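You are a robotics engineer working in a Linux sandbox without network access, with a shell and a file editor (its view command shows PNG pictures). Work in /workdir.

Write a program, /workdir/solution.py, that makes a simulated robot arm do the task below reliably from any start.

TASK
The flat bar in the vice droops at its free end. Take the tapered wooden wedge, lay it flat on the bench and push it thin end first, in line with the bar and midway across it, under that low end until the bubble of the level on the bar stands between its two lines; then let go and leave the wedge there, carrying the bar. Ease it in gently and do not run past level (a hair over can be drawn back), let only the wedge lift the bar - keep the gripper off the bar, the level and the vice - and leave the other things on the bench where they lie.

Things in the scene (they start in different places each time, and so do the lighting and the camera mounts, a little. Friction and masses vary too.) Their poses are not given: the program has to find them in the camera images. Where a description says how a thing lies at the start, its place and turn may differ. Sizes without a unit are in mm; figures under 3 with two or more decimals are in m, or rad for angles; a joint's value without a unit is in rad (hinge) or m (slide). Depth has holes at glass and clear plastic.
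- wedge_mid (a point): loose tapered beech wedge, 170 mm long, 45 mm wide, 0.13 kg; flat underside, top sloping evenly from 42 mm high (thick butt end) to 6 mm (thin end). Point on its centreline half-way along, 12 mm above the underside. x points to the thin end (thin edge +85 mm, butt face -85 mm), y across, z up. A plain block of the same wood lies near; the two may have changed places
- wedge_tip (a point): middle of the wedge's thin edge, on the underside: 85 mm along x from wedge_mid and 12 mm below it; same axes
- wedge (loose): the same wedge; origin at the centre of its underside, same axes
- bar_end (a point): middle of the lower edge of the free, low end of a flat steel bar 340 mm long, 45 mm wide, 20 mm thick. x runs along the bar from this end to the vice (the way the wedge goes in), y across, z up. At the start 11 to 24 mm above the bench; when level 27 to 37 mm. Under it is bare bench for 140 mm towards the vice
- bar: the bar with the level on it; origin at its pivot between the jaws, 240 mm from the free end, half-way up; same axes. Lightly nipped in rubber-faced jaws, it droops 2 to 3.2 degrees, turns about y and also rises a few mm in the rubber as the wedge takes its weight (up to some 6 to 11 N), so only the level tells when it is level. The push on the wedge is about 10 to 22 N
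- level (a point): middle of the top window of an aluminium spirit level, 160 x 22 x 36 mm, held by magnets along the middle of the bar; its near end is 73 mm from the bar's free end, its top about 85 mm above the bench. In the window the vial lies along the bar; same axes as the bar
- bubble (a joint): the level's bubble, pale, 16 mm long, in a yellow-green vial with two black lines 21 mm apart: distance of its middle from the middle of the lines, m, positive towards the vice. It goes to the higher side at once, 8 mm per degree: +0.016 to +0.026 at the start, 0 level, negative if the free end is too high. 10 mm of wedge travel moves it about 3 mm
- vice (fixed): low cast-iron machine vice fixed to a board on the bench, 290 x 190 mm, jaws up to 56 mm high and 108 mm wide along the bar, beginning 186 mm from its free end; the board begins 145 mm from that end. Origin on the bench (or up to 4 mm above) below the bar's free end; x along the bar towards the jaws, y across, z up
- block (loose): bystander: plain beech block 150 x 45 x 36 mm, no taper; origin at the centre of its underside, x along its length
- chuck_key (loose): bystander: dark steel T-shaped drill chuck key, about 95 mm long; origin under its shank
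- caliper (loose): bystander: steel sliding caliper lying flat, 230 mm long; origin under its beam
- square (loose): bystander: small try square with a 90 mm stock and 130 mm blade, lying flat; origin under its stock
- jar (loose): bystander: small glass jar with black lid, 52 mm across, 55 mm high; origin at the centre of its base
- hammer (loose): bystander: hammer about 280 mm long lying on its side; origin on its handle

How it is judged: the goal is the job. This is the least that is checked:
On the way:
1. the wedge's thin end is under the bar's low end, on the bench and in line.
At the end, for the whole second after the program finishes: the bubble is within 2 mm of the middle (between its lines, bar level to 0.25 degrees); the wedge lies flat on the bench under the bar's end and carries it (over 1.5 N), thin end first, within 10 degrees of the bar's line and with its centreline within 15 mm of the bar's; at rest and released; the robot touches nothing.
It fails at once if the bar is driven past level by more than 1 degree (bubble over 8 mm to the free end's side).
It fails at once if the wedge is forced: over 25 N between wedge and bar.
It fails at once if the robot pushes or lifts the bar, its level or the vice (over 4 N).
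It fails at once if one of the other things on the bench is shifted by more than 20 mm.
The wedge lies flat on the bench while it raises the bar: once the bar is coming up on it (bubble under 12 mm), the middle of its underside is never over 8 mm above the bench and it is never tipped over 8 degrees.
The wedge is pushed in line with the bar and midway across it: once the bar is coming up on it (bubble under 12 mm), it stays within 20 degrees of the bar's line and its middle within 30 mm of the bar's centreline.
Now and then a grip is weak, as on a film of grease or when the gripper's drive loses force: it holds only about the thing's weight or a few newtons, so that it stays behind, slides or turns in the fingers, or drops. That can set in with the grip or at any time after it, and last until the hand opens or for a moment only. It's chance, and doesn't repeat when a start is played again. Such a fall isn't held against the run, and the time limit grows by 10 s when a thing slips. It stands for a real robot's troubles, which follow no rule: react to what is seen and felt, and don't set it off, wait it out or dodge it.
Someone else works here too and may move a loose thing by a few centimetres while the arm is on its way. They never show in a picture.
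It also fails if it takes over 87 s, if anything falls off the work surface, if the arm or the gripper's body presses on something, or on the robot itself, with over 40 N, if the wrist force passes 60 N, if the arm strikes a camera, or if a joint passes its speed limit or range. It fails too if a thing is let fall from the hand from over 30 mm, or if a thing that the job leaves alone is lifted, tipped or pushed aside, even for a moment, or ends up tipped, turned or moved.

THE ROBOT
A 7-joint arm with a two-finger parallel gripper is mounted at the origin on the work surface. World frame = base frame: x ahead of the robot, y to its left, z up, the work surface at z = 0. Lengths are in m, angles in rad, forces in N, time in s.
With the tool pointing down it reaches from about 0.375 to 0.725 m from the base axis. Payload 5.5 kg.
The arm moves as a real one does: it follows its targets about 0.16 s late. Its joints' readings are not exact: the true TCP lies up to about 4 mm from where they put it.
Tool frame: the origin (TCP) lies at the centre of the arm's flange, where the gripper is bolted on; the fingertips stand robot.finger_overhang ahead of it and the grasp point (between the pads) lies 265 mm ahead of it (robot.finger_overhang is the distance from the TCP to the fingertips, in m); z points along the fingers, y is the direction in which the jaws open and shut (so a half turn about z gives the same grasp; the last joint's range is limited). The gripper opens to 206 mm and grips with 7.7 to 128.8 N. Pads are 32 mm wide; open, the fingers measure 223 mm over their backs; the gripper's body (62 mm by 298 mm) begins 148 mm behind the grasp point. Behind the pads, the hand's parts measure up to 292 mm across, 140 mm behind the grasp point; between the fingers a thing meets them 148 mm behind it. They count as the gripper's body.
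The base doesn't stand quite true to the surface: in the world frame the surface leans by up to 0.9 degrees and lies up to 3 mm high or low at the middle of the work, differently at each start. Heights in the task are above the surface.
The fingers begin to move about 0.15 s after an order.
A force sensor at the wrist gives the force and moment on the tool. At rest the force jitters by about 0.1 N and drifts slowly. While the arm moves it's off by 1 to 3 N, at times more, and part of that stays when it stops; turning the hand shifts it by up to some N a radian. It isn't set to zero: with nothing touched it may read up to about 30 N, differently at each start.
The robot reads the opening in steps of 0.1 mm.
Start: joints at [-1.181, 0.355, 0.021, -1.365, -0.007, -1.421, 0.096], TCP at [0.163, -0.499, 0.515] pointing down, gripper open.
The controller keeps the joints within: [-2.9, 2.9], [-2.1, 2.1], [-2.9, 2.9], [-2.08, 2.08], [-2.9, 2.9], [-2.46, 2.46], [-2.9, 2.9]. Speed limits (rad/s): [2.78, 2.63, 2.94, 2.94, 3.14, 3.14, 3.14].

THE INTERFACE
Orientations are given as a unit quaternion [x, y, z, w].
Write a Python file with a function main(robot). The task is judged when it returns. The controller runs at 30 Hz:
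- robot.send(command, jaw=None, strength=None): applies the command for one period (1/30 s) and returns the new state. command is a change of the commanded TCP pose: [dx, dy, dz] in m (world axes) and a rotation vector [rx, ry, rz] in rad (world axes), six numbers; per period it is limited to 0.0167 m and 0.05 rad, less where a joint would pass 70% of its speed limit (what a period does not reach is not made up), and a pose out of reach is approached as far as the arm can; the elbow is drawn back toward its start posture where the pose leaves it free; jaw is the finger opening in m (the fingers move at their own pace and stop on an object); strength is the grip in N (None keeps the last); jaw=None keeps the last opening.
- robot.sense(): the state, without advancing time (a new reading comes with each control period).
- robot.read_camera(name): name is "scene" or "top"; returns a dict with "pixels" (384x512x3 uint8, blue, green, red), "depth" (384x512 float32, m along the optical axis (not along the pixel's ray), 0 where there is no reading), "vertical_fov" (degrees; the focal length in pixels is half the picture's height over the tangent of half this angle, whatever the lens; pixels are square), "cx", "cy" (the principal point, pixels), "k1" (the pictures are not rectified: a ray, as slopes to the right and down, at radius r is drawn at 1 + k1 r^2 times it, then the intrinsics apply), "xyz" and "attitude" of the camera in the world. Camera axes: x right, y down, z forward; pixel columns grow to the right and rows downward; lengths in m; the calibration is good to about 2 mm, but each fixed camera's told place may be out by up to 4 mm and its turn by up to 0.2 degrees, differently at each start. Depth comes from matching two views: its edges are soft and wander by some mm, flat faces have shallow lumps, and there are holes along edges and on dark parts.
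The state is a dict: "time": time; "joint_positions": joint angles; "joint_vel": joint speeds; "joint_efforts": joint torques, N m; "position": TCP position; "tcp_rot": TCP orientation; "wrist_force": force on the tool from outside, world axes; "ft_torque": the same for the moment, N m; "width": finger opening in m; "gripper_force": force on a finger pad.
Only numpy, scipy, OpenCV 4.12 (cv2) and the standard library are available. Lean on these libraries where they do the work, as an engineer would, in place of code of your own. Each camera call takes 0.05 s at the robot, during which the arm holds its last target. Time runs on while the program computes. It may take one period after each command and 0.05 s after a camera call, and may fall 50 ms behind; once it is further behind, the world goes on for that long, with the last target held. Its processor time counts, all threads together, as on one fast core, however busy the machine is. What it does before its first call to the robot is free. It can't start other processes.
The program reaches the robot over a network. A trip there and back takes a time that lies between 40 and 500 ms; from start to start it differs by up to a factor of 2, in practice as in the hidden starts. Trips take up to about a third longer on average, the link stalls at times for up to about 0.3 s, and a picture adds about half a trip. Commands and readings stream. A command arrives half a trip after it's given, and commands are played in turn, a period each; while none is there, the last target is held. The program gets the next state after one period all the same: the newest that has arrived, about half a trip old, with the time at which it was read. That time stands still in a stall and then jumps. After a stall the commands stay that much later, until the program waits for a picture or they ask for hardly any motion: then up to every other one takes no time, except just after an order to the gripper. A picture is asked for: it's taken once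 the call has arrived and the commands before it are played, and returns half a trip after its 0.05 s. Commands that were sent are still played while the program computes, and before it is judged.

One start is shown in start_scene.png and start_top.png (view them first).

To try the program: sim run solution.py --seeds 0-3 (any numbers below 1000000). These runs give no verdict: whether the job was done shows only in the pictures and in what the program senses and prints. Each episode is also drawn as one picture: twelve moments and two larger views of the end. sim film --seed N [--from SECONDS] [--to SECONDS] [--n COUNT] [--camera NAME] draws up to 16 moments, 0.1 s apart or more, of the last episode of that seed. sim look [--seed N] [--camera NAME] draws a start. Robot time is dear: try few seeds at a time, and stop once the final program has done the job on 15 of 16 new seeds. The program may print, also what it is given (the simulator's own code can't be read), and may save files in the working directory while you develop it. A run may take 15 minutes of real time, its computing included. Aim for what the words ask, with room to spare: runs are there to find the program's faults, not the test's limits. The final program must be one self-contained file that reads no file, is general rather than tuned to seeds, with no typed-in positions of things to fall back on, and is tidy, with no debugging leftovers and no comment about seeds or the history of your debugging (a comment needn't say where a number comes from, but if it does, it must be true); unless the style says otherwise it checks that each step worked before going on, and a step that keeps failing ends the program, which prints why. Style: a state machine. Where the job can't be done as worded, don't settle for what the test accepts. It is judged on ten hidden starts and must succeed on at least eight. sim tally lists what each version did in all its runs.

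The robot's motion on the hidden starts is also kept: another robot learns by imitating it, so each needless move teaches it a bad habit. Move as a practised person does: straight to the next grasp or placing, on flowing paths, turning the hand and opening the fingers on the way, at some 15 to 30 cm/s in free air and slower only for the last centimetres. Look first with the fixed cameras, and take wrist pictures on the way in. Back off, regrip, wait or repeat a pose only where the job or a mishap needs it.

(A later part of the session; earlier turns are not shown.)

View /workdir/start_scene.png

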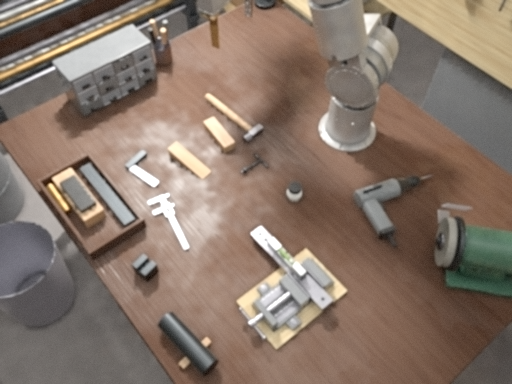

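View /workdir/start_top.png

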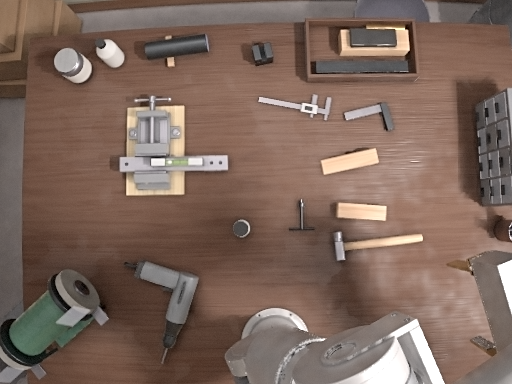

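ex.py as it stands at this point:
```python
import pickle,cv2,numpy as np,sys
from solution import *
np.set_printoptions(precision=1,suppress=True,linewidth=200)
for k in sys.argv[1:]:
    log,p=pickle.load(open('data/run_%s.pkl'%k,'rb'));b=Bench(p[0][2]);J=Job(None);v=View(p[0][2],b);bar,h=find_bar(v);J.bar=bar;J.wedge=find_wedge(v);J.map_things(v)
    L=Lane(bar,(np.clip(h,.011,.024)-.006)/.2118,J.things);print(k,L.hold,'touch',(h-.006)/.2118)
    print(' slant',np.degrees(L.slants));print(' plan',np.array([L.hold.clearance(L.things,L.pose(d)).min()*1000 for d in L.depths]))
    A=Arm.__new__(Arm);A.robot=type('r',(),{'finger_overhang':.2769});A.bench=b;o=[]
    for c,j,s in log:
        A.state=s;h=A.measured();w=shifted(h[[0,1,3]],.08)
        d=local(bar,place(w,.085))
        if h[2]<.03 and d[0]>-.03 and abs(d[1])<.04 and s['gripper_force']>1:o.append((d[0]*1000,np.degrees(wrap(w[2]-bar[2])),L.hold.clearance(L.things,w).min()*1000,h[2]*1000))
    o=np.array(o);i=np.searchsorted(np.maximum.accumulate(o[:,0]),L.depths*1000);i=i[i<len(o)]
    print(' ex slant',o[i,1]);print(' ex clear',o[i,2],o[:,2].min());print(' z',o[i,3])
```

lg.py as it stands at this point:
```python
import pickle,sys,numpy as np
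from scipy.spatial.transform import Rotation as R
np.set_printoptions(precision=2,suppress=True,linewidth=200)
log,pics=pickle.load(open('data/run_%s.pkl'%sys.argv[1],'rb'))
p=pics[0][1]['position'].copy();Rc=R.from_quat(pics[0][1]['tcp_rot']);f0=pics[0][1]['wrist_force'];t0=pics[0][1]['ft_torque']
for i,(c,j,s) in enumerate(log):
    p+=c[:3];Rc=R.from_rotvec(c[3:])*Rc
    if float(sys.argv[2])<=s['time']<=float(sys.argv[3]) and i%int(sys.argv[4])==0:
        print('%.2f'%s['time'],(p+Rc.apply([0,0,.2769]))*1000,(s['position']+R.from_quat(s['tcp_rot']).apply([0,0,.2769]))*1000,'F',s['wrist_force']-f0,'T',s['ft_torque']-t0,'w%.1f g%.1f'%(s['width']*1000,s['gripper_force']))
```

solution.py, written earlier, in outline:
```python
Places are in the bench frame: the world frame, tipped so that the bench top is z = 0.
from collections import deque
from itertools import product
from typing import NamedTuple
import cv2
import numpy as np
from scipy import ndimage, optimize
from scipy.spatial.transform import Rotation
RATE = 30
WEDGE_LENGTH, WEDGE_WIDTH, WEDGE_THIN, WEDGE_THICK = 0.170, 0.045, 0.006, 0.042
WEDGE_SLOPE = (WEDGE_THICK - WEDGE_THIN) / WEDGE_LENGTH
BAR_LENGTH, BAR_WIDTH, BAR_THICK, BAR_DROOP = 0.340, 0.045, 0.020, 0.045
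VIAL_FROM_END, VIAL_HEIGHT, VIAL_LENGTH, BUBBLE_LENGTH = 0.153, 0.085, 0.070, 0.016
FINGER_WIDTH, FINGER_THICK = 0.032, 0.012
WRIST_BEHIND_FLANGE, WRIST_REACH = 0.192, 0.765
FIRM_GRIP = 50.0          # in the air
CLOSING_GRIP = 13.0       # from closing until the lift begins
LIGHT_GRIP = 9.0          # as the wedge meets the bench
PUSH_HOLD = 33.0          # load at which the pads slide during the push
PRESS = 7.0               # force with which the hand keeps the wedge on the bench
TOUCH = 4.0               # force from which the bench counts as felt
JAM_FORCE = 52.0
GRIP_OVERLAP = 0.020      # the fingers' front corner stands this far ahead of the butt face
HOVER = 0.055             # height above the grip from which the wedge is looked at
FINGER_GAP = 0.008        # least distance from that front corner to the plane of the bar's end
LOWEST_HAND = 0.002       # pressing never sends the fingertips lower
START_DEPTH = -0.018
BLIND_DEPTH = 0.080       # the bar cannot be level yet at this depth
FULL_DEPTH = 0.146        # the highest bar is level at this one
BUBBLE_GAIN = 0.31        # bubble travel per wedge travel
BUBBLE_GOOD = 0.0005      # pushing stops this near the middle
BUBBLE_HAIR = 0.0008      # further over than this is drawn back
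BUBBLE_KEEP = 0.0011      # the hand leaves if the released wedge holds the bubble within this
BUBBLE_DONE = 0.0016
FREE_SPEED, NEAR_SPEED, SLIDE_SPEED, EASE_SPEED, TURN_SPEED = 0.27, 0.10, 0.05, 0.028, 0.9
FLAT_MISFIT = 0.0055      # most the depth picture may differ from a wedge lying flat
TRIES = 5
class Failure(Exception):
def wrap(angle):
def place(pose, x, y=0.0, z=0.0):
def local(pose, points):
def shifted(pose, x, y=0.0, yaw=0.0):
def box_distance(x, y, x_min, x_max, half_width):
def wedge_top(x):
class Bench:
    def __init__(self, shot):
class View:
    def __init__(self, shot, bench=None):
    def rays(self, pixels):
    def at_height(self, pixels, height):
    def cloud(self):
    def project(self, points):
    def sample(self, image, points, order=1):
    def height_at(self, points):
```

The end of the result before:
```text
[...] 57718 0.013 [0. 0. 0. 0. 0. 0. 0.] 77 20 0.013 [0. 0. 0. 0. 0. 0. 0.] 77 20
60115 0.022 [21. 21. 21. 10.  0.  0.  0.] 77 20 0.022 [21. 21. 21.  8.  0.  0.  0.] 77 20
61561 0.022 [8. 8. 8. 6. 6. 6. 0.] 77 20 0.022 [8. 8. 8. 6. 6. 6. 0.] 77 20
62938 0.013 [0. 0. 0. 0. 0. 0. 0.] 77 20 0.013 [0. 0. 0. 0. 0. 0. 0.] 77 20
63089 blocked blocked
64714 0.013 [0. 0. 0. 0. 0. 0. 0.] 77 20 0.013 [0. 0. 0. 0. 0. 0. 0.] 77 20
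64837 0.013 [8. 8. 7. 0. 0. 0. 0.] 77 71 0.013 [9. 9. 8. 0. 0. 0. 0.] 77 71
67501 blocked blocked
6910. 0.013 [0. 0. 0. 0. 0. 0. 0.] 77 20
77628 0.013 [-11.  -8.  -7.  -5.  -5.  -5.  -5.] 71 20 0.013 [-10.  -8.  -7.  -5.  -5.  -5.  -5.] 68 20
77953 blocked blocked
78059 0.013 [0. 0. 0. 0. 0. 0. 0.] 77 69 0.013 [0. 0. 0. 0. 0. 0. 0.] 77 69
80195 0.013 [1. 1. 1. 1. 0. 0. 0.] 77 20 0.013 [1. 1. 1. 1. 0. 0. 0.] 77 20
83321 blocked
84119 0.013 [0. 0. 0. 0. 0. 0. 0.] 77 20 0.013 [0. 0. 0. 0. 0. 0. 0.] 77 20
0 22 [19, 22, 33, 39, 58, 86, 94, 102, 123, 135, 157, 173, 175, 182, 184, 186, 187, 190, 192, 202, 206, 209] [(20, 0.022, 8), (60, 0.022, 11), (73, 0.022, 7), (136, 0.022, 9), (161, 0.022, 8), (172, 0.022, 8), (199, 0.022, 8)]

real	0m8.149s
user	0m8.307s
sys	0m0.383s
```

```bash
cd /workdir && cat solution.py wrap.txt > dev.py; sim run dev.py --seeds 161,2008,97,199 > r.txt; cat r.txt | grep -v -E ' s  (aim|survey|approach|gauge|push|grasp|carry|set_down|inspect|release|withdraw)|printed'; sim tally | tail -2; python ex.py $(grep '  key' r.txt | awk '{print $2}')
```

```text
seed 161: ran (20.68 s, 0.34 s of it while the program computed)
  peaks (forces smoothed over 0.04 s; joint_speed as a share of its limit): {'wrist_N': 33.67, 'joint_speed': 0.26}; upsets: ['wedge was moved 34 mm at 2.2 s']
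             bubble +10.4 mm
             bubble +1.7 mm
             bubble -0.1 mm
             bubble +0.0 mm
             bubble -0.1 mm
    done: the wedge carries the bar level
    key 61561
seed 2008: ran (28.73 s, 0.38 s of it while the program computed)
  peaks (forces smoothed over 0.04 s; joint_speed as a share of its limit): {'wrist_N': 33.48, 'joint_speed': 0.23}
             the bench is not felt through the wedge
      8.8 s  let_go
             bubble +16.2 mm
             bubble +3.1 mm
             bubble +0.5 mm
             bubble +0.6 mm
             bubble +0.5 mm
    done: the wedge carries the bar level
    key 60115
seed 97: ran (19.33 s, 0.21 s of it while the program computed)
  peaks (forces smoothed over 0.04 s; joint_speed as a share of its limit): {'wrist_N': 30.93, 'joint_speed': 0.2}; upsets: ['wedge was moved 26 mm at 2.5 s']
             bubble +12.4 mm
             bubble +1.7 mm
             bubble +0.1 mm
             bubble +0.1 mm
             bubble +0.1 mm
    done: the wedge carries the bar level
    key 77628
seed 199: ran (19.04 s, 0.35 s of it while the program computed)
  peaks (forces smoothed over 0.04 s; joint_speed as a share of its limit): {'wrist_N': 33.53, 'joint_speed': 0.22}
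             bubble +9.1 mm
             bubble +0.6 mm
             bubble +0.3 mm
             bubble +0.5 mm
             bubble +0.0 mm
    done: the wedge carries the bar level
    key 55493
seed 97 drawn, picture: /workdir/pics/film_101_97.png
seed 161 drawn, picture: /workdir/pics/film_101_161.png
seed 199 drawn, picture: /workdir/pics/film_101_199.png
seed 2008 drawn, picture: /workdir/pics/film_101_2008.png
4 run
version 18, dev.py: 4 runs, on seeds 97,161,199,2008; peak wrist force 34 N, highest fall 0 mm, largest shift of a thing to be left alone 0 mm
The program as it stands hasn't run.
61561 Hold(height=0.022, lean=0.2, passes_over=0.019) touch 0.0384930805928595
 slant [8. 8. 8. 8. 8. 8. 8. 8. 8. 8. 8. 8. 6. 6. 6. 6. 6. 6. 6. 6. 6. 6. 6. 6. 6. 6. 2. 0. 0. 0. 0. 0. 0.]
 plan [ 9.6  9.6  9.6  9.6  9.6  9.6  9.6  9.6  9.6  9.6  9.6  9.6  5.3  5.3  5.3  5.3  5.3  5.3  5.3  5.3  5.3  5.3  5.3  5.4  6.1  9.5 11.5 17.2 22.2 27.2 32.2 36.8 36.1]
 ex slant [8.1 8.  8.  8.  8.  8.  8.  8.  8.1 8.1 8.  7.6 6.4 6.1 6.1 6.  6.  6.  6.  6.  6.1 6.1 6.1 6.  5.7 4.1 1.6]
 ex clear [10.3 10.3  9.9  9.8  9.7  9.5  9.4  9.3  9.   8.8  8.7  8.1  4.8  3.9  4.   4.   4.   4.   4.   4.1  7.   8.2  8.1  7.8  7.8  9.2 11.8] 3.7858802283636703
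 z [22.5 20.8 20.4 20.4 20.4 20.4 20.4 20.4 20.4 20.4 20.4 20.4 20.5 20.5 20.5 20.5 20.5 20.4 20.4 21.7 20.2 20.  19.4 19.  19.  19.  19. ]
60115 Hold(height=0.022, lean=0.2, passes_over=0.019) touch 0.057275999228640545
 slant [21. 21. 21. 21. 21. 21. 21. 21. 21. 21. 21. 21. 20. 18. 14. 10.  6.  2.  0.  0.  0.  0.  0.  0.  0.  0.  0.  0.  0.  0.  0.  0.  0.]
 plan [13.6 12.8 12.7 12.7 12.7 12.7 12.7 12.7 12.7 13.4 13.7 15.3 15.7 16.7 20.1 24.1 30.  34.  29.6 29.6 29.6 29.6 29.6 30.  31.2 33.1 35.6 38.6 42.  45.6 49.5 53.6 57.9]
 ex slant [21.1 21.3 21.4 21.4 21.5 21.5 21.5 21.5 21.5 21.5 21.3 20.7 19.2 15.1 10.2  6.2  1.3  0.1 -0.2 -0.4 -0.4 -0.4 -0.4 -0.4 -0.4 -0.4 -0.4 -0.4 -0.5 -0.4]
 ex clear [15.  15.6 14.6 14.3 14.6 15.  15.3 15.6 15.6 15.7 16.  15.9 14.8 16.4 19.7 24.5 31.6 35.2 34.  33.4 33.2 33.  33.  33.4 34.5 36.4 38.9 42.3 44.7 48.4] 5.697566038930807
 z [29.7 21.4 19.2 19.  19.  19.  19.1 19.1 19.1 19.1 19.1 19.1 19.1 21.  22.4 20.8 20.6 20.6 20.6 20.7 20.7 20.7 20.7 20.7 20.7 20.7 20.7 20.7 20.7 20.7]
77628 Hold(height=0.013, lean=0.34, passes_over=-inf) touch 0.04207264791334001
 slant [-11. -11. -11. -10.  -9.  -8.  -8.  -8.  -8.  -8.  -7.  -6.  -6.  -6.  -5.  -5.  -5.  -5.  -5.  -5.  -5.  -5.  -5.  -5.  -5.  -5.  -5.  -5.  -5.  -5.  -5.  -5.  -5.]
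 plan [18.1 18.1 18.7 17.4 18.9 16.2 16.2 16.4 16.9 17.7 16.5 14.2 14.2 13.9 10.7 10.7 10.7 10.7 10.7 10.7 10.7 11.  11.  11.  11.  11.  11.6 11.1 11.1 11.1 11.1 11.1 11.1]
 ex slant [-9.8 -9.9 -9.6 -9.2 -8.7 -8.4 -8.2 -8.  -7.6 -7.3 -6.6 -6.  -5.6 -5.4 -5.  -5.  -5.  -5.  -4.9 -5.  -5.  -5.  -5.  -5.  -5.  -4.9 -5. ]
 ex clear [12.4 13.1 13.8 15.3 18.1 16.9 15.4 16.6 17.5 17.1 14.6 10.3 10.6 11.2 10.6 10.2 10.7 10.9 11.  11.4 11.5 11.9 12.  12.  12.1 12.1 12.6] 9.78394549214534
 z [29.1 13.9 13.5 13.6 13.9 14.3 14.3 13.9 14.3 14.8 16.8 18.1 17.5 15.9 14.3 10.4  9.7  9.7  9.8  9.8  9.8  9.8  9.8  9.8  9.9  9.9  9.9]
55493 Hold(height=0.022, lean=0.2, passes_over=0.019) touch 0.03617074969490464
 slant [9. 9. 9. 9. 9. 9. 9. 9. 9. 9. 9. 6. 6. 6. 6. 6. 6. 6. 6. 6. 6. 6. 6. 6. 6. 6. 6. 6. 6. 6. 3. 0. 0.]
 plan [10.5 10.5 10.5 10.5 10.5 10.5 10.5 10.5 10.5 10.5 10.5  5.3  5.3  5.3  5.3  5.3  5.3  5.3  5.3  5.3  5.3  5.3  5.3  5.3  5.3  5.3  5.3  5.3  5.6  7.1  9.  14.3 19.3]
 ex slant [9.1 9.  9.  9.  9.1 9.1 9.1 9.1 9.1 9.1 8.3 6.5 6.1 6.1 6.1 6.1 6.1 6.1 6.1 6.1 5.9 6.  6.  6.  6.  6. ]
 ex clear [11.2 11.8 11.2 10.5 10.   9.6  9.2  9.1  8.8  8.6  7.9  3.7  2.8  2.9  2.9  2.9  2.9  2.9  2.9  2.8  4.   4.   3.8  4.   4.   4. ] 2.736258739106004
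 z [23.5 22.5 21.7 21.6 21.6 21.6 21.6 21.6 21.6 21.7 21.7 21.7 21.7 21.7 21.8 21.8 21.8 21.8 21.8 21.8 24.3 23.7 23.  22.6 22.1 21.8]
```

```bash
cd /workdir && python lg.py 60115 4.4 9.0 2; grep -A14 -E 'seed (1008|1012|2001|2008):' r1.txt r2.txt | grep -E 'seed|set_down|felt|weak|slid|seen'
```

```bash
cd /workdir && sim film --seed 2008 --from 6.2 --to 9.2 --n 12 --camera scene
```

```text
4.44 [ 556.95 -313.4    23.75] [ 557.81 -311.44   47.59] F [-0.62 -0.84 -0.39] T [-0.47  0.12 -0.22] w77.0 g0.0
4.51 [ 556.95 -313.4    23.5 ] [ 557.74 -311.16   41.59] F [-1.71 -0.52 -0.29] T [-0.48  0.1  -0.21] w77.0 g0.0
4.56 [ 556.95 -313.4    23.47] [ 557.96 -311.16   37.76] F [-0.94 -0.56 -0.96] T [-0.49  0.09 -0.23] w77.0 g0.0
4.64 [ 556.95 -313.4    23.47] [ 558.38 -311.24   32.49] F [ 1.14 -1.7  -0.45] T [-0.49  0.08 -0.23] w77.0 g0.0
4.71 [ 556.95 -313.4    23.47] [ 558.47 -311.31   29.19] F [ 0.43 -1.24 -0.54] T [-0.46  0.07 -0.23] w77.0 g0.0
4.78 [ 556.95 -313.4    23.47] [ 558.16 -311.78   26.72] F [-0.08 -1.25 -0.23] T [-0.5   0.09 -0.22] w77.0 g0.0
4.83 [ 556.95 -313.4    23.47] [ 557.9  -312.13   25.45] F [-0.62 -0.88 -0.59] T [-0.49  0.1  -0.23] w77.0 g0.0
4.89 [ 556.95 -313.4    23.47] [ 557.67 -312.56   24.52] F [-0.47 -1.41 -0.71] T [-0.47  0.1  -0.23] w77.0 g0.0
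4.97 [ 556.95 -313.4    23.47] [ 557.49 -313.2    24.2 ] F [-0.22 -1.41  0.2 ] T [-0.48  0.08 -0.22] w77.0 g0.0
5.03 [ 556.95 -313.4    23.47] [ 557.37 -313.62   24.13] F [-0.3  -0.77  0.34] T [-0.47  0.08 -0.23] w77.0 g0.0
5.11 [ 556.95 -313.4    23.47] [ 557.11 -314.05   24.04] F [-0.32 -1.15 -0.11] T [-0.47  0.1  -0.24] w68.4 g0.0
5.17 [ 556.95 -313.4    23.47] [ 556.8  -314.37   23.93] F [ 0.22 -1.82 -0.45] T [-0.6  -0.09 -0.31] w53.3 g0.3
5.23 [ 556.95 -313.4    23.47] [ 556.57 -314.57   23.84] F [ 0.31 -0.45  4.37] T [ 0.1  -0.3  -0.29] w45.2 g12.9
5.31 [ 556.95 -313.4    23.56] [ 556.45 -314.66   23.82] F [0.64 0.6  6.44] T [ 0.5  -0.32 -0.27] w45.2 g12.9
5.37 [ 556.95 -313.41   24.18] [ 556.39 -314.74   23.81] F [0.75 0.45 7.34] T [ 0.6  -0.39 -0.3 ] w45.2 g12.9
5.43 [ 556.97 -313.41   25.94] [ 556.3  -314.83   23.8 ] F [0.99 0.89 9.07] T [ 0.81 -0.52 -0.31] w45.2 g12.9
5.51 [ 556.97 -313.24   29.18] [ 556.08 -315.16   23.78] F [ 1.01  1.88 11.74] T [ 1.26 -0.56 -0.29] w45.2 g12.9
5.56 [ 556.8  -312.03   33.47] [ 555.98 -315.31   23.77] F [ 1.26  2.56 12.83] T [ 1.4  -0.61 -0.29] w45.2 g12.9
5.62 [ 556.26 -308.58   37.78] [ 555.86 -315.48   23.76] F [ 1.33  2.71 14.22] T [ 1.58 -0.7  -0.3 ] w45.2 g12.9
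5.70 [ 555.19 -302.01   41.05] [ 555.75 -315.65   23.75] F [ 1.25  3.38 15.88] T [ 1.81 -0.71 -0.29] w45.2 g12.9
5.78 [ 553.59 -292.34   42.86] [ 555.78 -315.66   23.73] F [-1.27  3.91 18.32] T [ 2.11  0.05 -0.12] w45.2 g12.9
5.84 [ 551.61 -280.41   43.54] [ 555.8  -315.76   23.73] F [-2.26  3.95 21.31] T [ 2.26  0.4  -0.05] w44.7 g50.0
5.88 [ 549.45 -267.44   43.7 ] [ 555.81 -315.76   23.72] F [-3.8   4.54 24.93] T [2.69 0.82 0.11] w44.6 g49.8
5.97 [ 547.28 -254.29   43.76] [ 555.04 -315.68   24.51] F [ 0.26 -1.73 -2.31] T [-0.68  0.01 -0.26] w44.6 g49.8
6.03 [ 545.13 -241.13   43.82] [ 553.4  -314.24   27.39] F [-0.87 -1.69 -3.36] T [-0.68  0.22 -0.21] w44.6 g49.8
6.11 [ 543.   -227.97   43.89] [ 553.56 -312.25   33.42] F [-1.57 -2.52 -1.44] T [-0.78  0.14 -0.23] w44.6 g49.8
6.17 [ 540.9  -214.86   43.92] [ 554.17 -308.82   38.27] F [ 0.36 -3.86 -0.3 ] T [-0.94 -0.04 -0.28] w44.6 g49.8
6.24 [ 538.91 -202.37   43.64] [ 552.09 -298.11   42.63] F [-2.   -3.68  0.84] T [-0.88 -0.02 -0.24] w44.6 g49.8
6.31 [ 537.18 -191.63   42.49] [ 548.33 -284.21   44.25] F [-0.53 -1.    0.09] T [-0.63  0.12 -0.17] w44.6 g49.8
6.35 [ 535.9  -183.72   40.17] [ 546.58 -275.34   44.46] F [-0.32 -0.87 -1.54] T [-0.63  0.06 -0.15] w44.6 g49.8
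6.44 [ 535.12 -179.01   36.94] [ 543.18 -256.02   44.36] F [-0.77 -0.78  0.23] T [-0.63  0.03 -0.15] w44.6 g49.8
6.50 [ 534.77 -176.98   33.51] [ 541.24 -244.13   44.35] F [ 0.88 -1.31 -1.97] T [-0.62  0.01 -0.13] w44.6 g49.8
6.54 [ 534.67 -176.48   30.66] [ 540.   -235.83   44.41] F [-0.14 -0.79 -1.4 ] T [-0.63 -0.   -0.12] w44.6 g49.8
6.62 [ 534.64 -176.45   28.82] [ 537.62 -219.5    44.53] F [ 1.17  0.62 -2.62] T [-0.62 -0.03 -0.1 ] w44.6 g49.8
6.69 [ 534.64 -176.44   27.86] [ 535.78 -206.95   44.36] F [ 0.4   0.74 -2.42] T [-0.55 -0.06 -0.07] w44.6 g49.8
6.78 [ 534.63 -176.44   27.39] [ 534.27 -193.47   43.12] F [-1.16  0.31 -0.3 ] T [-0.47 -0.03 -0.05] w44.6 g49.8
6.83 [ 534.63 -176.44   27.19] [ 534.01 -187.19   41.6 ] F [-0.18 -0.62 -1.11] T [-0.44 -0.08 -0.05] w44.6 g49.8
6.91 [ 534.63 -176.44   27.14] [ 534.1  -180.18   38.25] F [-0.48 -0.31 -2.34] T [-0.65  0.01  0.02] w45.0 g9.0
6.97 [ 534.63 -176.44   27.12] [ 535.31 -177.56   36.39] F [-0.25  0.22 -0.22] T [-0.43 -0.02 -0.01] w45.0 g9.0
6.99 [ 534.63 -176.44   26.85] [ 535.69 -177.21   36.01] F [-0.56  0.23 -0.5 ] T [-0.42 -0.04 -0.04] w45.0 g9.0
6.99 [ 534.62 -176.44   26.34] [ 535.69 -177.21   36.01] F [-0.56  0.23 -0.5 ] T [-0.42 -0.04 -0.04] w45.0 g9.0
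6.99 [ 534.62 -176.44   25.81] [ 535.69 -177.21   36.01] F [-0.56  0.23 -0.5 ] T [-0.42 -0.04 -0.04] w45.0 g9.0
7.24 [ 534.61 -176.43   25.28] [ 535.67 -178.74   29.24] F [ 0.44 -0.53 -0.09] T [-0.48 -0.17 -0.08] w44.9 g5.2
7.30 [ 534.61 -176.43   24.74] [ 535.04 -178.73   28.38] F [ 0.63 -0.65  0.04] T [-0.48 -0.18 -0.09] w44.9 g5.2
7.38 [ 534.6  -176.43   24.21] [ 534.71 -178.4    27.88] F [ 0.01 -1.45  0.43] T [-0.52 -0.15 -0.09] w44.9 g5.2
7.45 [ 534.6  -176.43   23.68] [ 534.73 -177.87   27.78] F [ 0.29 -1.01  0.01] T [-0.58 -0.11 -0.05] w44.9 g5.2
7.51 [ 534.59 -176.43   23.14] [ 534.78 -177.41   27.76] F [ 0.17 -0.93  0.45] T [-0.56 -0.11 -0.04] w44.9 g5.2
7.58 [ 534.59 -176.42   22.61] [ 534.63 -177.05   27.63] F [ 0.21 -0.47  0.21] T [-0.5  -0.2  -0.07] w44.9 g5.2
7.64 [ 534.58 -176.42   22.08] [ 534.51 -176.91   27.27] F [-0.03 -0.65  0.51] T [-0.46 -0.08 -0.06] w44.9 g5.2
7.69 [ 534.58 -176.42   21.54] [ 534.49 -176.9    26.87] F [ 0.49 -0.47  0.68] T [-0.45 -0.23 -0.09] w44.9 g5.2
7.78 [ 534.57 -176.42   21.01] [ 534.41 -176.81   26.09] F [ 0.18 -0.51  0.72] T [-0.45 -0.22 -0.09] w44.9 g5.2
7.84 [ 534.57 -176.42   20.48] [ 534.33 -176.71   25.47] F [ 0.4  -0.38  0.39] T [-0.45 -0.24 -0.1 ] w44.9 g5.2
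7.91 [ 534.56 -176.42   19.94] [ 534.29 -176.64   24.88] F [ 0.75 -0.34  0.08] T [-0.45 -0.24 -0.1 ] w44.9 g5.2
7.97 [ 534.56 -176.41   19.41] [ 534.27 -176.62   24.41] F [ 0.07 -0.61  0.29] T [-0.44 -0.24 -0.1 ] w44.9 g5.2
8.04 [ 534.55 -176.41   18.88] [ 534.26 -176.63   23.82] F [-0.03 -0.67  0.21] T [-0.44 -0.22 -0.09] w44.9 g5.2
8.11 [ 534.55 -176.41   18.39] [ 534.26 -176.65   23.32] F [ 0.05 -0.56  0.76] T [-0.44 -0.2  -0.09] w44.9 g5.2
8.17 [ 534.55 -176.41   18.16] [ 534.26 -176.67   22.87] F [ 0.45 -0.56  0.63] T [-0.43 -0.17 -0.08] w44.9 g5.2
8.88 [ 534.55 -176.41   18.14] [ 534.4  -176.72   18.37] F [ 0.13 -0.72  0.1 ] T [-0.53 -0.18 -0.06] w44.9 g5.2
8.93 [ 534.55 -176.41   18.14] [ 534.4  -176.71   18.37] F [ 0.09 -0.78  0.12] T [-0.51 -0.18 -0.07] w44.9 g5.2
r1.txt:seed 1008: ran (28.78 s, 0.21 s of it while the program computed)
r1.txt-      7.8 s  set_down
r1.txt-     13.8 s  set_down
r1.txt:seed 1012: ran (22.92 s, 0.23 s of it while the program computed)
r1.txt-      7.0 s  set_down
r1.txt-     12.7 s  set_down
r2.txt:seed 2001: ran (28.71 s, 0.23 s of it while the program computed)
r2.txt-      8.0 s  set_down
r2.txt-             the bench is not felt through the wedge
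r2.txt-     14.6 s  set_down
r2.txt:seed 2008: ran (27.5 s, 0.19 s of it while the program computed)
r2.txt-      6.8 s  set_down
r2.txt-             the bench is not felt through the wedge
r2.txt-     13.6 s  set_down
```

```text
picture: /workdir/pics/part_5_2008.png
```

View /workdir/pics/part_5_2008.png

```bash
cd /workdir && python - <<'E'
import pickle,glob,numpy as np
from scipy.spatial.transform import Rotation as R
for f in sorted(glob.glob('data/run_*.pkl')):
    log,p=pickle.load(open(f,'rb'))
    if not log: continue
    g=np.array([s['gripper_force'] for c,j,s in log]);t=np.array([s['time'] for c,j,s in log]);P=np.array([s['position']+R.from_quat(s['tcp_rot']).apply([0,0,.2769]) for c,j,s in log])
    for i in np.flatnonzero((g[:-1]>40)&(g[1:]<12))+1:
        v=np.linalg.norm(P[i+1,:2]-P[i-1,:2])/max(t[i+1]-t[i-1],1e-3)
        print(f[9:14],'%.1f'%t[i],'vxy %.0f'%(v*1000),'z above end %.1f'%((P[i,2]-P[min(i+45,len(P)-1),2])*1000),g[i:i+36:3].round(1))
E
```

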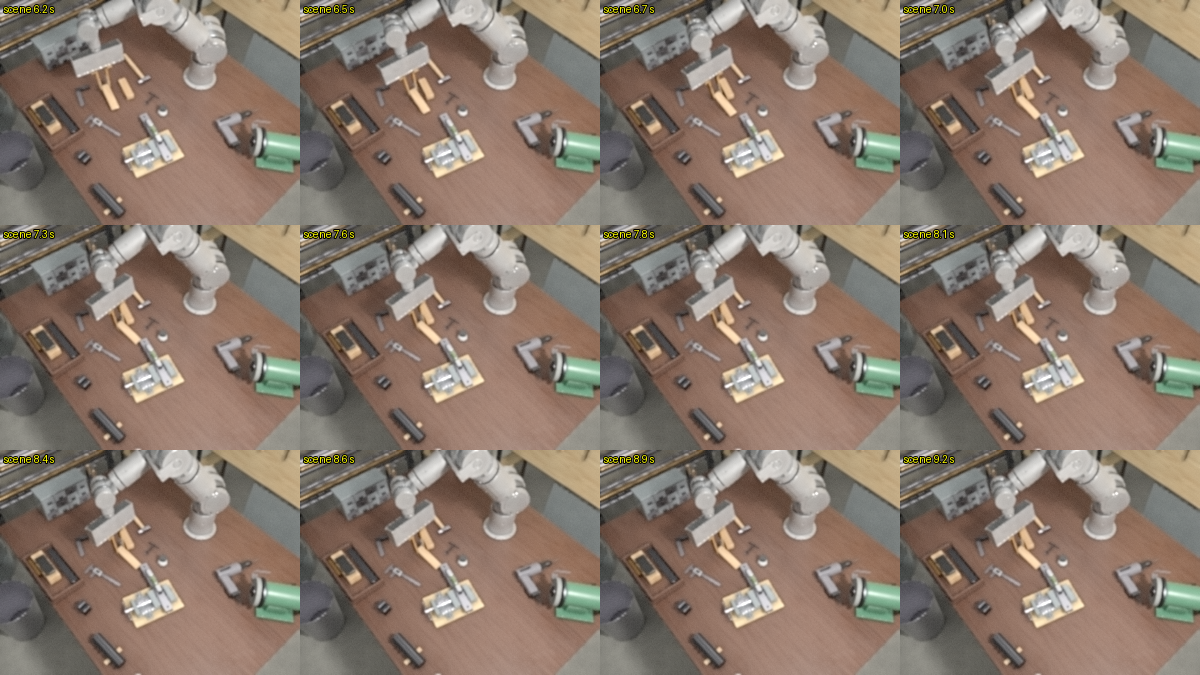

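```text
10057 6.1 vxy 94 z above end 21.4 [8.9 9.  9.  6.1 6.1 6.1 6.1 6.1 6.1 6.1 6.1 6.1]
10057 12.2 vxy 47 z above end 13.1 [9. 9. 9. 9. 9. 9. 9. 9. 9. 9. 9. 9.]
18372 7.5 vxy 33 z above end 26.8 [8.9 9.  9.  9.  9.  9.  9.  9.  9.  9.  9.  9. ]
31270 7.2 vxy 90 z above end 20.9 [9. 9. 9. 9. 9. 9. 9. 9. 9. 9. 9. 9.]
34651 7.5 vxy 14 z above end 23.4 [8.9 8.9 9.  9.  9.  9.  9.  9.  9.  9.  9.  9. ]
35403 7.7 vxy 22 z above end 22.6 [ 8.8  9.   9.   9.   9.   9.   9.   9.   9.   9.   9.  16.2]
35856 6.7 vxy 73 z above end 17.6 [8.9 9.  9.  9.  9.  9.  9.  9.  9.  9.  9.  9. ]
39548 15.9 vxy 87 z above end 17.7 [9.  9.  9.  9.  9.  9.  9.  9.  9.  9.1 9.  9. ]
45032 6.6 vxy 109 z above end 19.2 [9. 9. 9. 9. 9. 9. 9. 9. 9. 9. 9. 9.]
48498 7.5 vxy 86 z above end 17.3 [9.2 9.  9.  9.  9.  9.  9.  9.  9.  9.  9.  9. ]
51257 7.3 vxy 199 z above end 15.8 [9. 9. 9. 9. 9. 9. 9. 9. 0. 0. 0. 0.]
51257 13.3 vxy 45 z above end 18.8 [9.  9.  9.  9.  9.  9.  9.  9.  9.  9.  9.  9.1]
52311 7.5 vxy 201 z above end -54.3 [6.8 0.  0.1 0.1 0.  0.  0.  0.  0.  0.  0.  0. ]
52311 13.1 vxy 65 z above end 17.8 [9.  9.  9.  9.  9.  9.  9.  9.  8.9 9.  9.  9. ]
55493 7.4 vxy 4 z above end 27.0 [9. 9. 9. 9. 9. 9. 9. 9. 9. 9. 9. 9.]
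57718 6.6 vxy 89 z above end 20.3 [9.2 9.  9.  9.  9.  9.  9.  9.  9.  9.  9.  9. ]
60115 6.9 vxy 84 z above end 21.2 [8.9 9.  9.  9.  5.2 5.2 5.2 5.2 5.2 5.2 5.2 5.2]
60115 13.8 vxy 47 z above end 14.7 [8.9 9.  9.  9.  9.  9.  9.  9.  9.  9.  9.  9. ]
61561 7.1 vxy 83 z above end 17.1 [9. 9. 9. 9. 9. 9. 9. 9. 9. 9. 9. 9.]
62938 8.4 vxy 72 z above end 15.4 [8.9 9.  9.  9.  9.  9.  9.  9.  9.  9.  9.  9. ]
64714 7.2 vxy 80 z above end 18.9 [9.  9.  9.  9.  9.  9.  9.  9.  9.  9.  9.  9.1]
64837 7.9 vxy 41 z above end 28.0 [9. 9. 9. 9. 9. 9. 9. 9. 9. 9. 9. 9.]
6910. 7.7 vxy 87 z above end 18.6 [8.8 8.9 9.  9.  9.  9.  9.  9.  9.  9.  9.  9. ]
77628 6.9 vxy 120 z above end 21.0 [8.9 9.  9.  9.  9.  9.  9.  9.  9.  9.  9.  9. ]
78059 7.6 vxy 9 z above end 22.9 [9. 9. 9. 9. 9. 9. 9. 9. 9. 9. 9. 9.]
80195 7.5 vxy 86 z above end 18.8 [8.9 9.  9.  9.  9.  9.  9.  9.  9.  9.  9.  9. ]
84119 7.2 vxy 95 z above end 17.0 [8.8 9.  9.  9.  9.  9.  9.  9.  9.  9.  9.  9. ]
```

```bash
cd /workdir && sed -n '/^# -* planning/,/^def plan_carry/p' solution.py; awk 'length>120' solution.py; python -m pyflakes solution.py 2>/dev/null; grep -n -i -E 'seed|dbg|todo|open\(' solution.py; sim run solution.py --seeds 3000-3015 > r3.txt; grep -v -E ' s  (aim|survey|approach|gauge|push|grasp|carry|set_down|inspect|release|withdraw)|drawn|printed' r3.txt | sed 's/peaks (.*limit)://; s/^ *bubble//' | tr '\n' ' ' | sed 's/seed /\nseed /g; s/  */ /g'; echo; sim tally | tail -2
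```

```text
# ---------------------------------------------------------------- planning

class Hold(NamedTuple):
    """A way to hold the wedge's butt."""

    height: float           # of the fingers' lowest corner above the bench
    lean: float             # the most the hand leans back
    passes_over: float      # things lower than this go under the fingers

    def clearance(self, things, wedge):
        """Distance from each point of the things to the held wedge or the fingers on it."""
        x, y = local(wedge, things)
        butt = -WEDGE_LENGTH / 2
        behind = FINGER_WIDTH - GRIP_OVERLAP + np.tan(self.lean) * np.maximum(things[:, 2] - self.height, 0)
        fingers = box_distance(x, y, butt - behind, butt + GRIP_OVERLAP, WEDGE_WIDTH / 2 + FINGER_THICK)
        return np.minimum(box_distance(x, y, butt, -butt, WEDGE_WIDTH / 2),
                          np.where(things[:, 2] < self.passes_over, np.inf, fingers))


HOLDS = Hold(0.013, 0.34, -np.inf), Hold(0.022, 0.20, 0.019)     # the deep hold is the surer one


class Lane:
    """The wedge's way in, straight along the bar's centreline, and the hold that fits through it.

    If something lies in that way, the thin end is led in at a slant and the wedge is swung into line
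    as it takes the bar's weight, about a pivot on that line a little way in under the bar.
    """

    LEAD_SLANT, LOADED_SLANT, SWING = np.radians(24), np.radians(6), np.radians(4)
    PIVOT = 0.05
    MARGINS = 0.010, 0.008, 0.007, 0.006, 0.005     # the widest that fits is kept from the things
    LEAD_MARGIN = 0.004                             # and this much more before the wedge takes the bar

    def __init__(self, bar, touch_depth, things):
        self.bar = bar
        self.depths = np.arange(START_DEPTH, FULL_DEPTH, 0.005)
        x, y = local(bar, things)
        self.things = things[(x > -0.26) & (x < 0.11) & (abs(y) < 0.16)]
        free = self.depths < touch_depth
        limits = np.where(free, self.LEAD_SLANT, self.LOADED_SLANT)
        for margin, self.hold in product(self.MARGINS, HOLDS):
            plans = [self._plan(side, margin + free * self.LEAD_MARGIN, limits) for side in (1, -1)]
            plans = [plan for plan in plans if plan is not None]
            if plans:
                self.slants = min(plans, key=lambda plan: abs(plan).sum())
                return
        raise Failure("something lies in front of the bar, so the wedge cannot be pushed in line without moving it")

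    def _pose(self, depth, slant):
        return shifted(shifted(self.bar, self.PIVOT, 0, slant), depth - self.PIVOT - WEDGE_LENGTH / 2)

    def _plan(self, side, margins, limits):
        def clear(i, slant):
            return np.all(self.hold.clearance(self.things, self._pose(self.depths[i], side * slant)) > margins[i])

        slants = np.zeros(len(self.depths))
        for i in reversed(range(len(slants))):
            options = np.arange(slants[i:].max(), limits[i] + 1e-6, np.radians(1))
            slants[i] = next((slant for slant in options if clear(i, slant)), np.nan)
            if np.isnan(slants[i]):
                return None
        slants[1:] = np.minimum(slants[:-1], limits[1:])     # swing a step late, as the arm rounds the corner
        for i in range(1, len(slants)):
            slants[i] = max(slants[i], slants[i - 1] - self.SWING)
        return side * slants if np.all(slants <= limits + 1e-6) else None

    def pose(self, depth):
        return self._pose(depth, np.interp(depth, self.depths, self.slants))


def plan_carry(things, start, goal, clearance):

seed 3000: ran (19.54 s, 0.18 s of it while the program computed) {'wrist_N': 31.73, 'joint_speed': 0.16}; upsets: ['wedge was moved 17 mm at 1.8 s'] +9.7 mm +0.4 mm +0.4 mm +0.4 mm done: the wedge carries the bar level 
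seed 3001: ran (18.4 s, 0.18 s of it while the program computed) {'wrist_N': 31.06, 'joint_speed': 0.2} +13.7 mm +1.7 mm +0.3 mm +0.5 mm +0.7 mm done: the wedge carries the bar level 
seed 3002: ran (20.82 s, 0.2 s of it while the program computed) {'wrist_N': 32.7, 'joint_speed': 0.21} +13.7 mm +2.0 mm -0.1 mm -0.1 mm -0.1 mm done: the wedge carries the bar level 
seed 3003: ran (20.42 s, 0.18 s of it while the program computed) {'wrist_N': 31.63, 'joint_speed': 0.2} +13.1 mm +1.2 mm +0.1 mm +0.2 mm -0.1 mm done: the wedge carries the bar level 
seed 3004: ran (20.32 s, 0.17 s of it while the program computed) {'wrist_N': 30.72, 'joint_speed': 0.21} +12.6 mm +1.6 mm -0.2 mm +0.2 mm +0.6 mm done: the wedge carries the bar level 
seed 3005: stopped at 3.80 s: the force at the wrist passed 60 N (3.8 s, 0.17 s of it while the program computed) {'wrist_N': 65.47, 'joint_speed': 0.15}; upsets: ['wedge was moved 35 mm at 1.9 s'] 
seed 3006: ran (18.41 s, 0.2 s of it while the program computed) {'wrist_N': 30.81, 'joint_speed': 0.23}; upsets: ['wedge was moved 27 mm at 1.9 s'] +13.0 mm +1.1 mm +0.1 mm -0.1 mm +0.1 mm done: the wedge carries the bar level 
seed 3007: ran (21.11 s, 0.13 s of it while the program computed) {'wrist_N': 32.98, 'joint_speed': 0.16}; upsets: ['wedge was moved 22 mm at 2.1 s'] +12.9 mm +2.0 mm +0.1 mm +0.0 mm -0.3 mm done: the wedge carries the bar level 
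seed 3008: ran (44.29 s, 0.23 s of it while the program computed) {'wrist_N': 32.47, 'joint_speed': 0.16}; upsets: ['wedge was moved 26 mm at 1.8 s'] the bench is not felt through the wedge 9.2 s let_go +11.1 mm +0.9 mm +0.9 mm -0.4 mm -0.7 mm -1.6 mm the bar settled off level 26.7 s take_hold -0.7 mm -0.7 mm -1.8 mm the bar settled off level 31.8 s take_hold -1.0 mm -1.0 mm -0.5 mm -0.5 mm -1.6 mm the bar settled off level 38.8 s take_hold -0.8 mm -0.5 mm -0.9 mm -1.3 mm done: the wedge carries the bar level 
seed 3009: ran (18.86 s, 0.18 s of it while the program computed) {'wrist_N': 32.07, 'joint_speed': 0.24}; upsets: ['wedge was moved 21 mm at 1.7 s'] +12.1 mm +0.8 mm +0.7 mm -0.4 mm -0.3 mm -0.6 mm done: the wedge carries the bar level 
seed 3010: ran (1.79 s, 0.08 s of it while the program computed) {'wrist_N': 0.05, 'joint_speed': 0.0} stopped: something lies in front of the bar, so the wedge cannot be pushed in line without moving it 
seed 3011: ran (20.37 s, 0.14 s of it while the program computed) {'wrist_N': 30.8, 'joint_speed': 0.23}; upsets: ['wedge was moved 27 mm at 2.1 s'] +9.7 mm +1.9 mm -0.3 mm -0.3 mm -0.2 mm done: the wedge carries the bar level 
seed 3012: ran (22.05 s, 0.19 s of it while the program computed) {'wrist_N': 30.66, 'joint_speed': 0.26} +8.6 mm +0.9 mm +0.1 mm -0.0 mm -0.0 mm done: the wedge carries the bar level 
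seed 3013: ran (22.87 s, 0.2 s of it while the program computed) {'wrist_N': 33.73, 'joint_speed': 0.25} the grip has gone weak 5.0 s put_down 6.0 s let_go +12.7 mm +1.4 mm +0.1 mm +0.1 mm -1.0 mm done: the wedge carries the bar level 
seed 3014: ran (20.92 s, 0.17 s of it while the program computed) {'wrist_N': 33.17, 'joint_speed': 0.18}; upsets: ['wedge was moved 22 mm at 2.0 s'] +10.5 mm +1.0 mm -0.1 mm -0.0 mm +0.0 mm done: the wedge carries the bar level 
seed 3015: ran (20.27 s, 0.13 s of it while the program computed) {'wrist_N': 34.0, 'joint_speed': 0.22}; upsets: ['wedge was moved 17 mm at 1.9 s'] +14.9 mm +1.0 mm +0.7 mm -0.1 mm -0.1 mm -0.0 mm done: the wedge carries the bar level 16 run 
version 18, dev.py: 4 runs, on seeds 97,161,199,2008; peak wrist force 34 N, highest fall 0 mm, largest shift of a thing to be left alone 0 mm
version 19, solution.py as it stands: 16 runs, on seeds 3000-3015; peak wrist force 66 N, highest fall 0 mm, largest shift of a thing to be left alone 1 mm
```

```bash
cd /workdir && grep -A12 'seed 3005:' r3.txt; grep 'seed 3005 drawn' r3.txt; sim film --seed 3005 --from 1.6 --to 3.8 --n 12 --camera top; sim run dev.py --seeds 3005,3008 > r.txt; cat r.txt | grep -v -E ' s  (aim|gauge)'
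```

```text
seed 3005: stopped at 3.80 s: the force at the wrist passed 60 N (3.8 s, 0.17 s of it while the program computed)
  peaks (forces smoothed over 0.04 s; joint_speed as a share of its limit): {'wrist_N': 65.47, 'joint_speed': 0.15}; upsets: ['wedge was moved 35 mm at 1.9 s']
  printed:
      0.0 s  survey
      0.3 s  approach
      2.3 s  inspect
      2.7 s  grasp
seed 3006: ran (18.41 s, 0.2 s of it while the program computed)
  peaks (forces smoothed over 0.04 s; joint_speed as a share of its limit): {'wrist_N': 30.81, 'joint_speed': 0.23}; upsets: ['wedge was moved 27 mm at 1.9 s']
  printed:
      0.0 s  survey
      0.4 s  approach
      2.2 s  inspect
seed 3005 drawn, picture: /workdir/pics/film_117_3005.png
picture: /workdir/pics/part_6_3005.png
seed 3005: stopped at 3.82 s: the force at the wrist passed 60 N (3.82 s, 0.17 s of it while the program computed)
  peaks (forces smoothed over 0.04 s; joint_speed as a share of its limit): {'wrist_N': 65.87, 'joint_speed': 0.15}; upsets: ['wedge was moved 35 mm at 1.9 s']
  printed:
      0.0 s  survey
      0.3 s  approach
      2.4 s  inspect
      2.8 s  grasp
    key 23991
seed 3008: ran (19.6 s, 0.18 s of it while the program computed)
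  peaks (forces smoothed over 0.04 s; joint_speed as a share of its limit): {'wrist_N': 30.27, 'joint_speed': 0.16}; upsets: ['wedge was moved 26 mm at 1.8 s']
  printed:
      0.0 s  survey
      0.4 s  approach
      2.4 s  inspect
      2.7 s  grasp
      4.5 s  carry
      7.5 s  set_down
      8.8 s  push
             bubble +11.2 mm
     12.7 s  push
             bubble +1.1 mm
     14.7 s  push
             bubble +0.4 mm
     15.7 s  release
             bubble +0.1 mm
     16.5 s  withdraw
             bubble -0.8 mm
    done: the wedge carries the bar level
    key 75090
seed 3005 drawn, picture: /workdir/pics/film_119_3005.png
seed 3008 drawn, picture: /workdir/pics/film_119_3008.png
2 run
```

View /workdir/pics/part_6_3005.png

```bash
cd /workdir && python lg.py 23991 2.6 4 2; cat > fw.py <<'E'
import pickle,cv2,numpy as np,sys
from solution import *
ims=[]
for k in sys.argv[1:]:
    log,p=pickle.load(open('data/run_%s.pkl'%k,'rb'));b=Bench(p[0][2]);v0=View(p[0][2],b);w0=find_wedge(v0);v=View(p[1][2],b);w=follow_wedge(v,w0);print(w0,w,find_wedge(v),w is not None and wedge_misfit(v,w))
    X,Y=np.meshgrid(np.arange(-320,320)*.0005,np.arange(-220,220)*.0005);P=place(w0,X,Y,.025);r=[]
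    for vv,ww in((v0,w0),(v,w)):
        im=np.dstack([vv.sample(c,P,order=3) for c in(vv.blue,vv.green,vv.red)]).clip(0,255).astype(np.uint8)
        if ww is not None:
            x,y=local(w0,place(ww,np.array([-.085,.085,.085,-.085]),np.array([-1,-1,1,1])*.0225));cv2.polylines(im,[np.c_[x*2000+320,y*2000+220].astype(np.int32)],True,(0,0,255))
        r.append(im)
    r.append(cv2.applyColorMap((v.height_at(P)*3000).clip(0,255).astype(np.uint8),cv2.COLORMAP_JET)*(~v.hidden(P))[...,None])
    ims.append(np.hstack(r))
cv2.imwrite('m.png',np.vstack(ims))
E
python fw.py 23991
```

View /workdir/m.png

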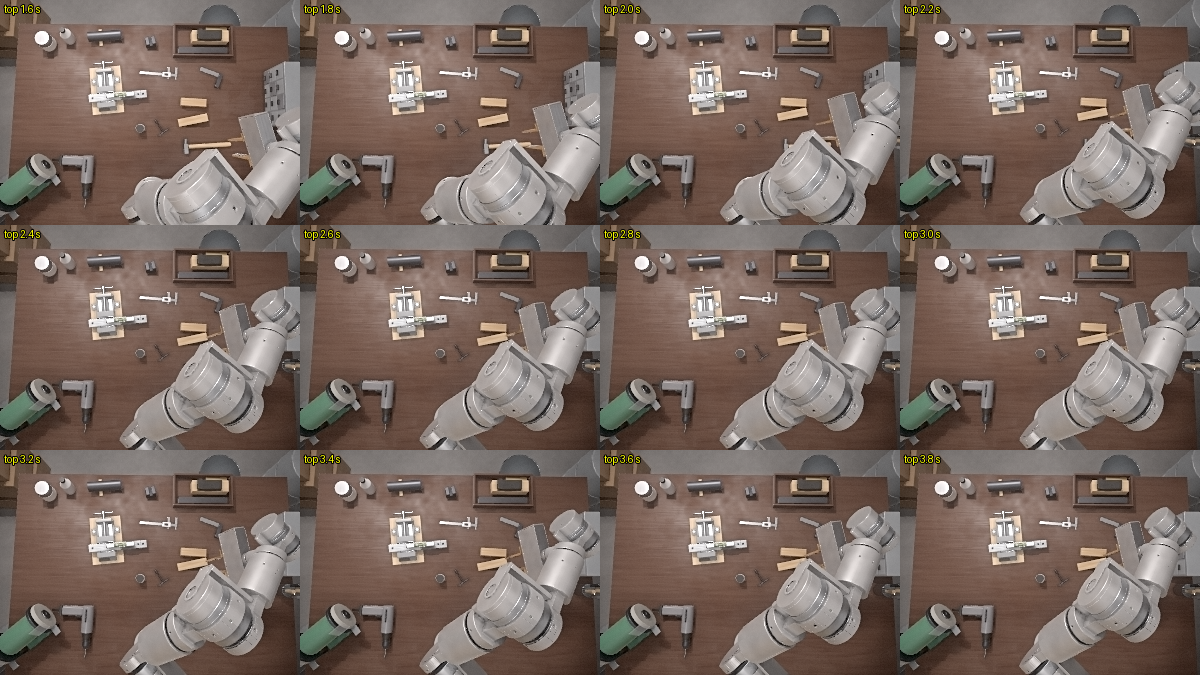

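```text
2.83 [ 459.95 -323.96   68.88] [ 458.89 -324.62   69.64] F [-0.12  0.21  0.97] T [-0.79 -0.16  0.01] w71.3 g0.0
2.90 [ 461.03 -323.85   68.62] [ 459.3  -324.63   69.8 ] F [ 0.44 -0.07  1.03] T [-0.8  -0.19  0.01] w71.3 g0.0
2.97 [ 464.1  -323.52   67.9 ] [ 459.65 -324.68   69.94] F [ 0.49 -0.58  0.96] T [-0.8  -0.18  0.02] w71.3 g0.0
3.02 [ 469.74 -322.93   66.47] [ 459.84 -324.72   70.02] F [ 0.41 -0.63  1.19] T [-0.81 -0.19  0.02] w71.3 g0.0
3.10 [ 477.23 -322.14   64.1 ] [ 459.94 -324.65   69.86] F [ 0.05 -0.55  0.94] T [-0.8  -0.16  0.03] w70.3 g0.0
3.16 [ 484.71 -321.34   60.58] [ 460.11 -324.51   69.59] F [-0.08 -0.14  1.08] T [-0.8  -0.16  0.03] w64.1 g0.0
3.23 [ 490.36 -320.72   55.92] [ 461.19 -324.25   69.13] F [-0.93  0.07  0.13] T [-0.82 -0.08  0.06] w61.6 g0.0
3.30 [ 493.41 -320.36   50.3 ] [ 464.38 -323.5    68.48] F [-2.2  -0.62  0.16] T [-0.84 -0.02  0.06] w61.2 g0.0
3.36 [ 494.46 -320.21   44.07] [ 469.59 -322.46   67.43] F [-1.56 -0.1   0.92] T [-0.75 -0.08  0.05] w61.1 g0.0
3.43 [ 494.58 -320.15   37.79] [ 478.09 -322.17   64.78] F [ 0.16 -1.29  0.38] T [-0.8  -0.13  0.03] w61.0 g0.0
3.50 [ 494.54 -320.11   31.94] [ 486.25 -321.86   61.01] F [ 0.31 -1.68  1.08] T [-0.81 -0.26 -0.01] w61.0 g0.0
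3.56 [ 494.49 -320.08   26.74] [ 491.48 -320.72   56.86] F [ 1.83 -0.8   1.31] T [-0.83 -0.38 -0.05] w61.0 g0.0
3.63 [ 494.46 -320.05   22.29] [ 493.39 -318.43   50.68] F [0.71 1.54 0.46] T [-0.68 -0.16  0.01] w61.0 g0.0
3.70 [ 494.43 -320.03   18.72] [ 495.25 -318.75   44.65] F [ 0.98 -0.09  0.61] T [-0.81 -0.25 -0.  ] w61.0 g0.0
[ 0.44264757 -0.24517757  1.77919189] [ 0.47744555 -0.24159912  1.78236405] [ 0.47745878 -0.24154621  1.78204819] 0.0009018207034643969
```

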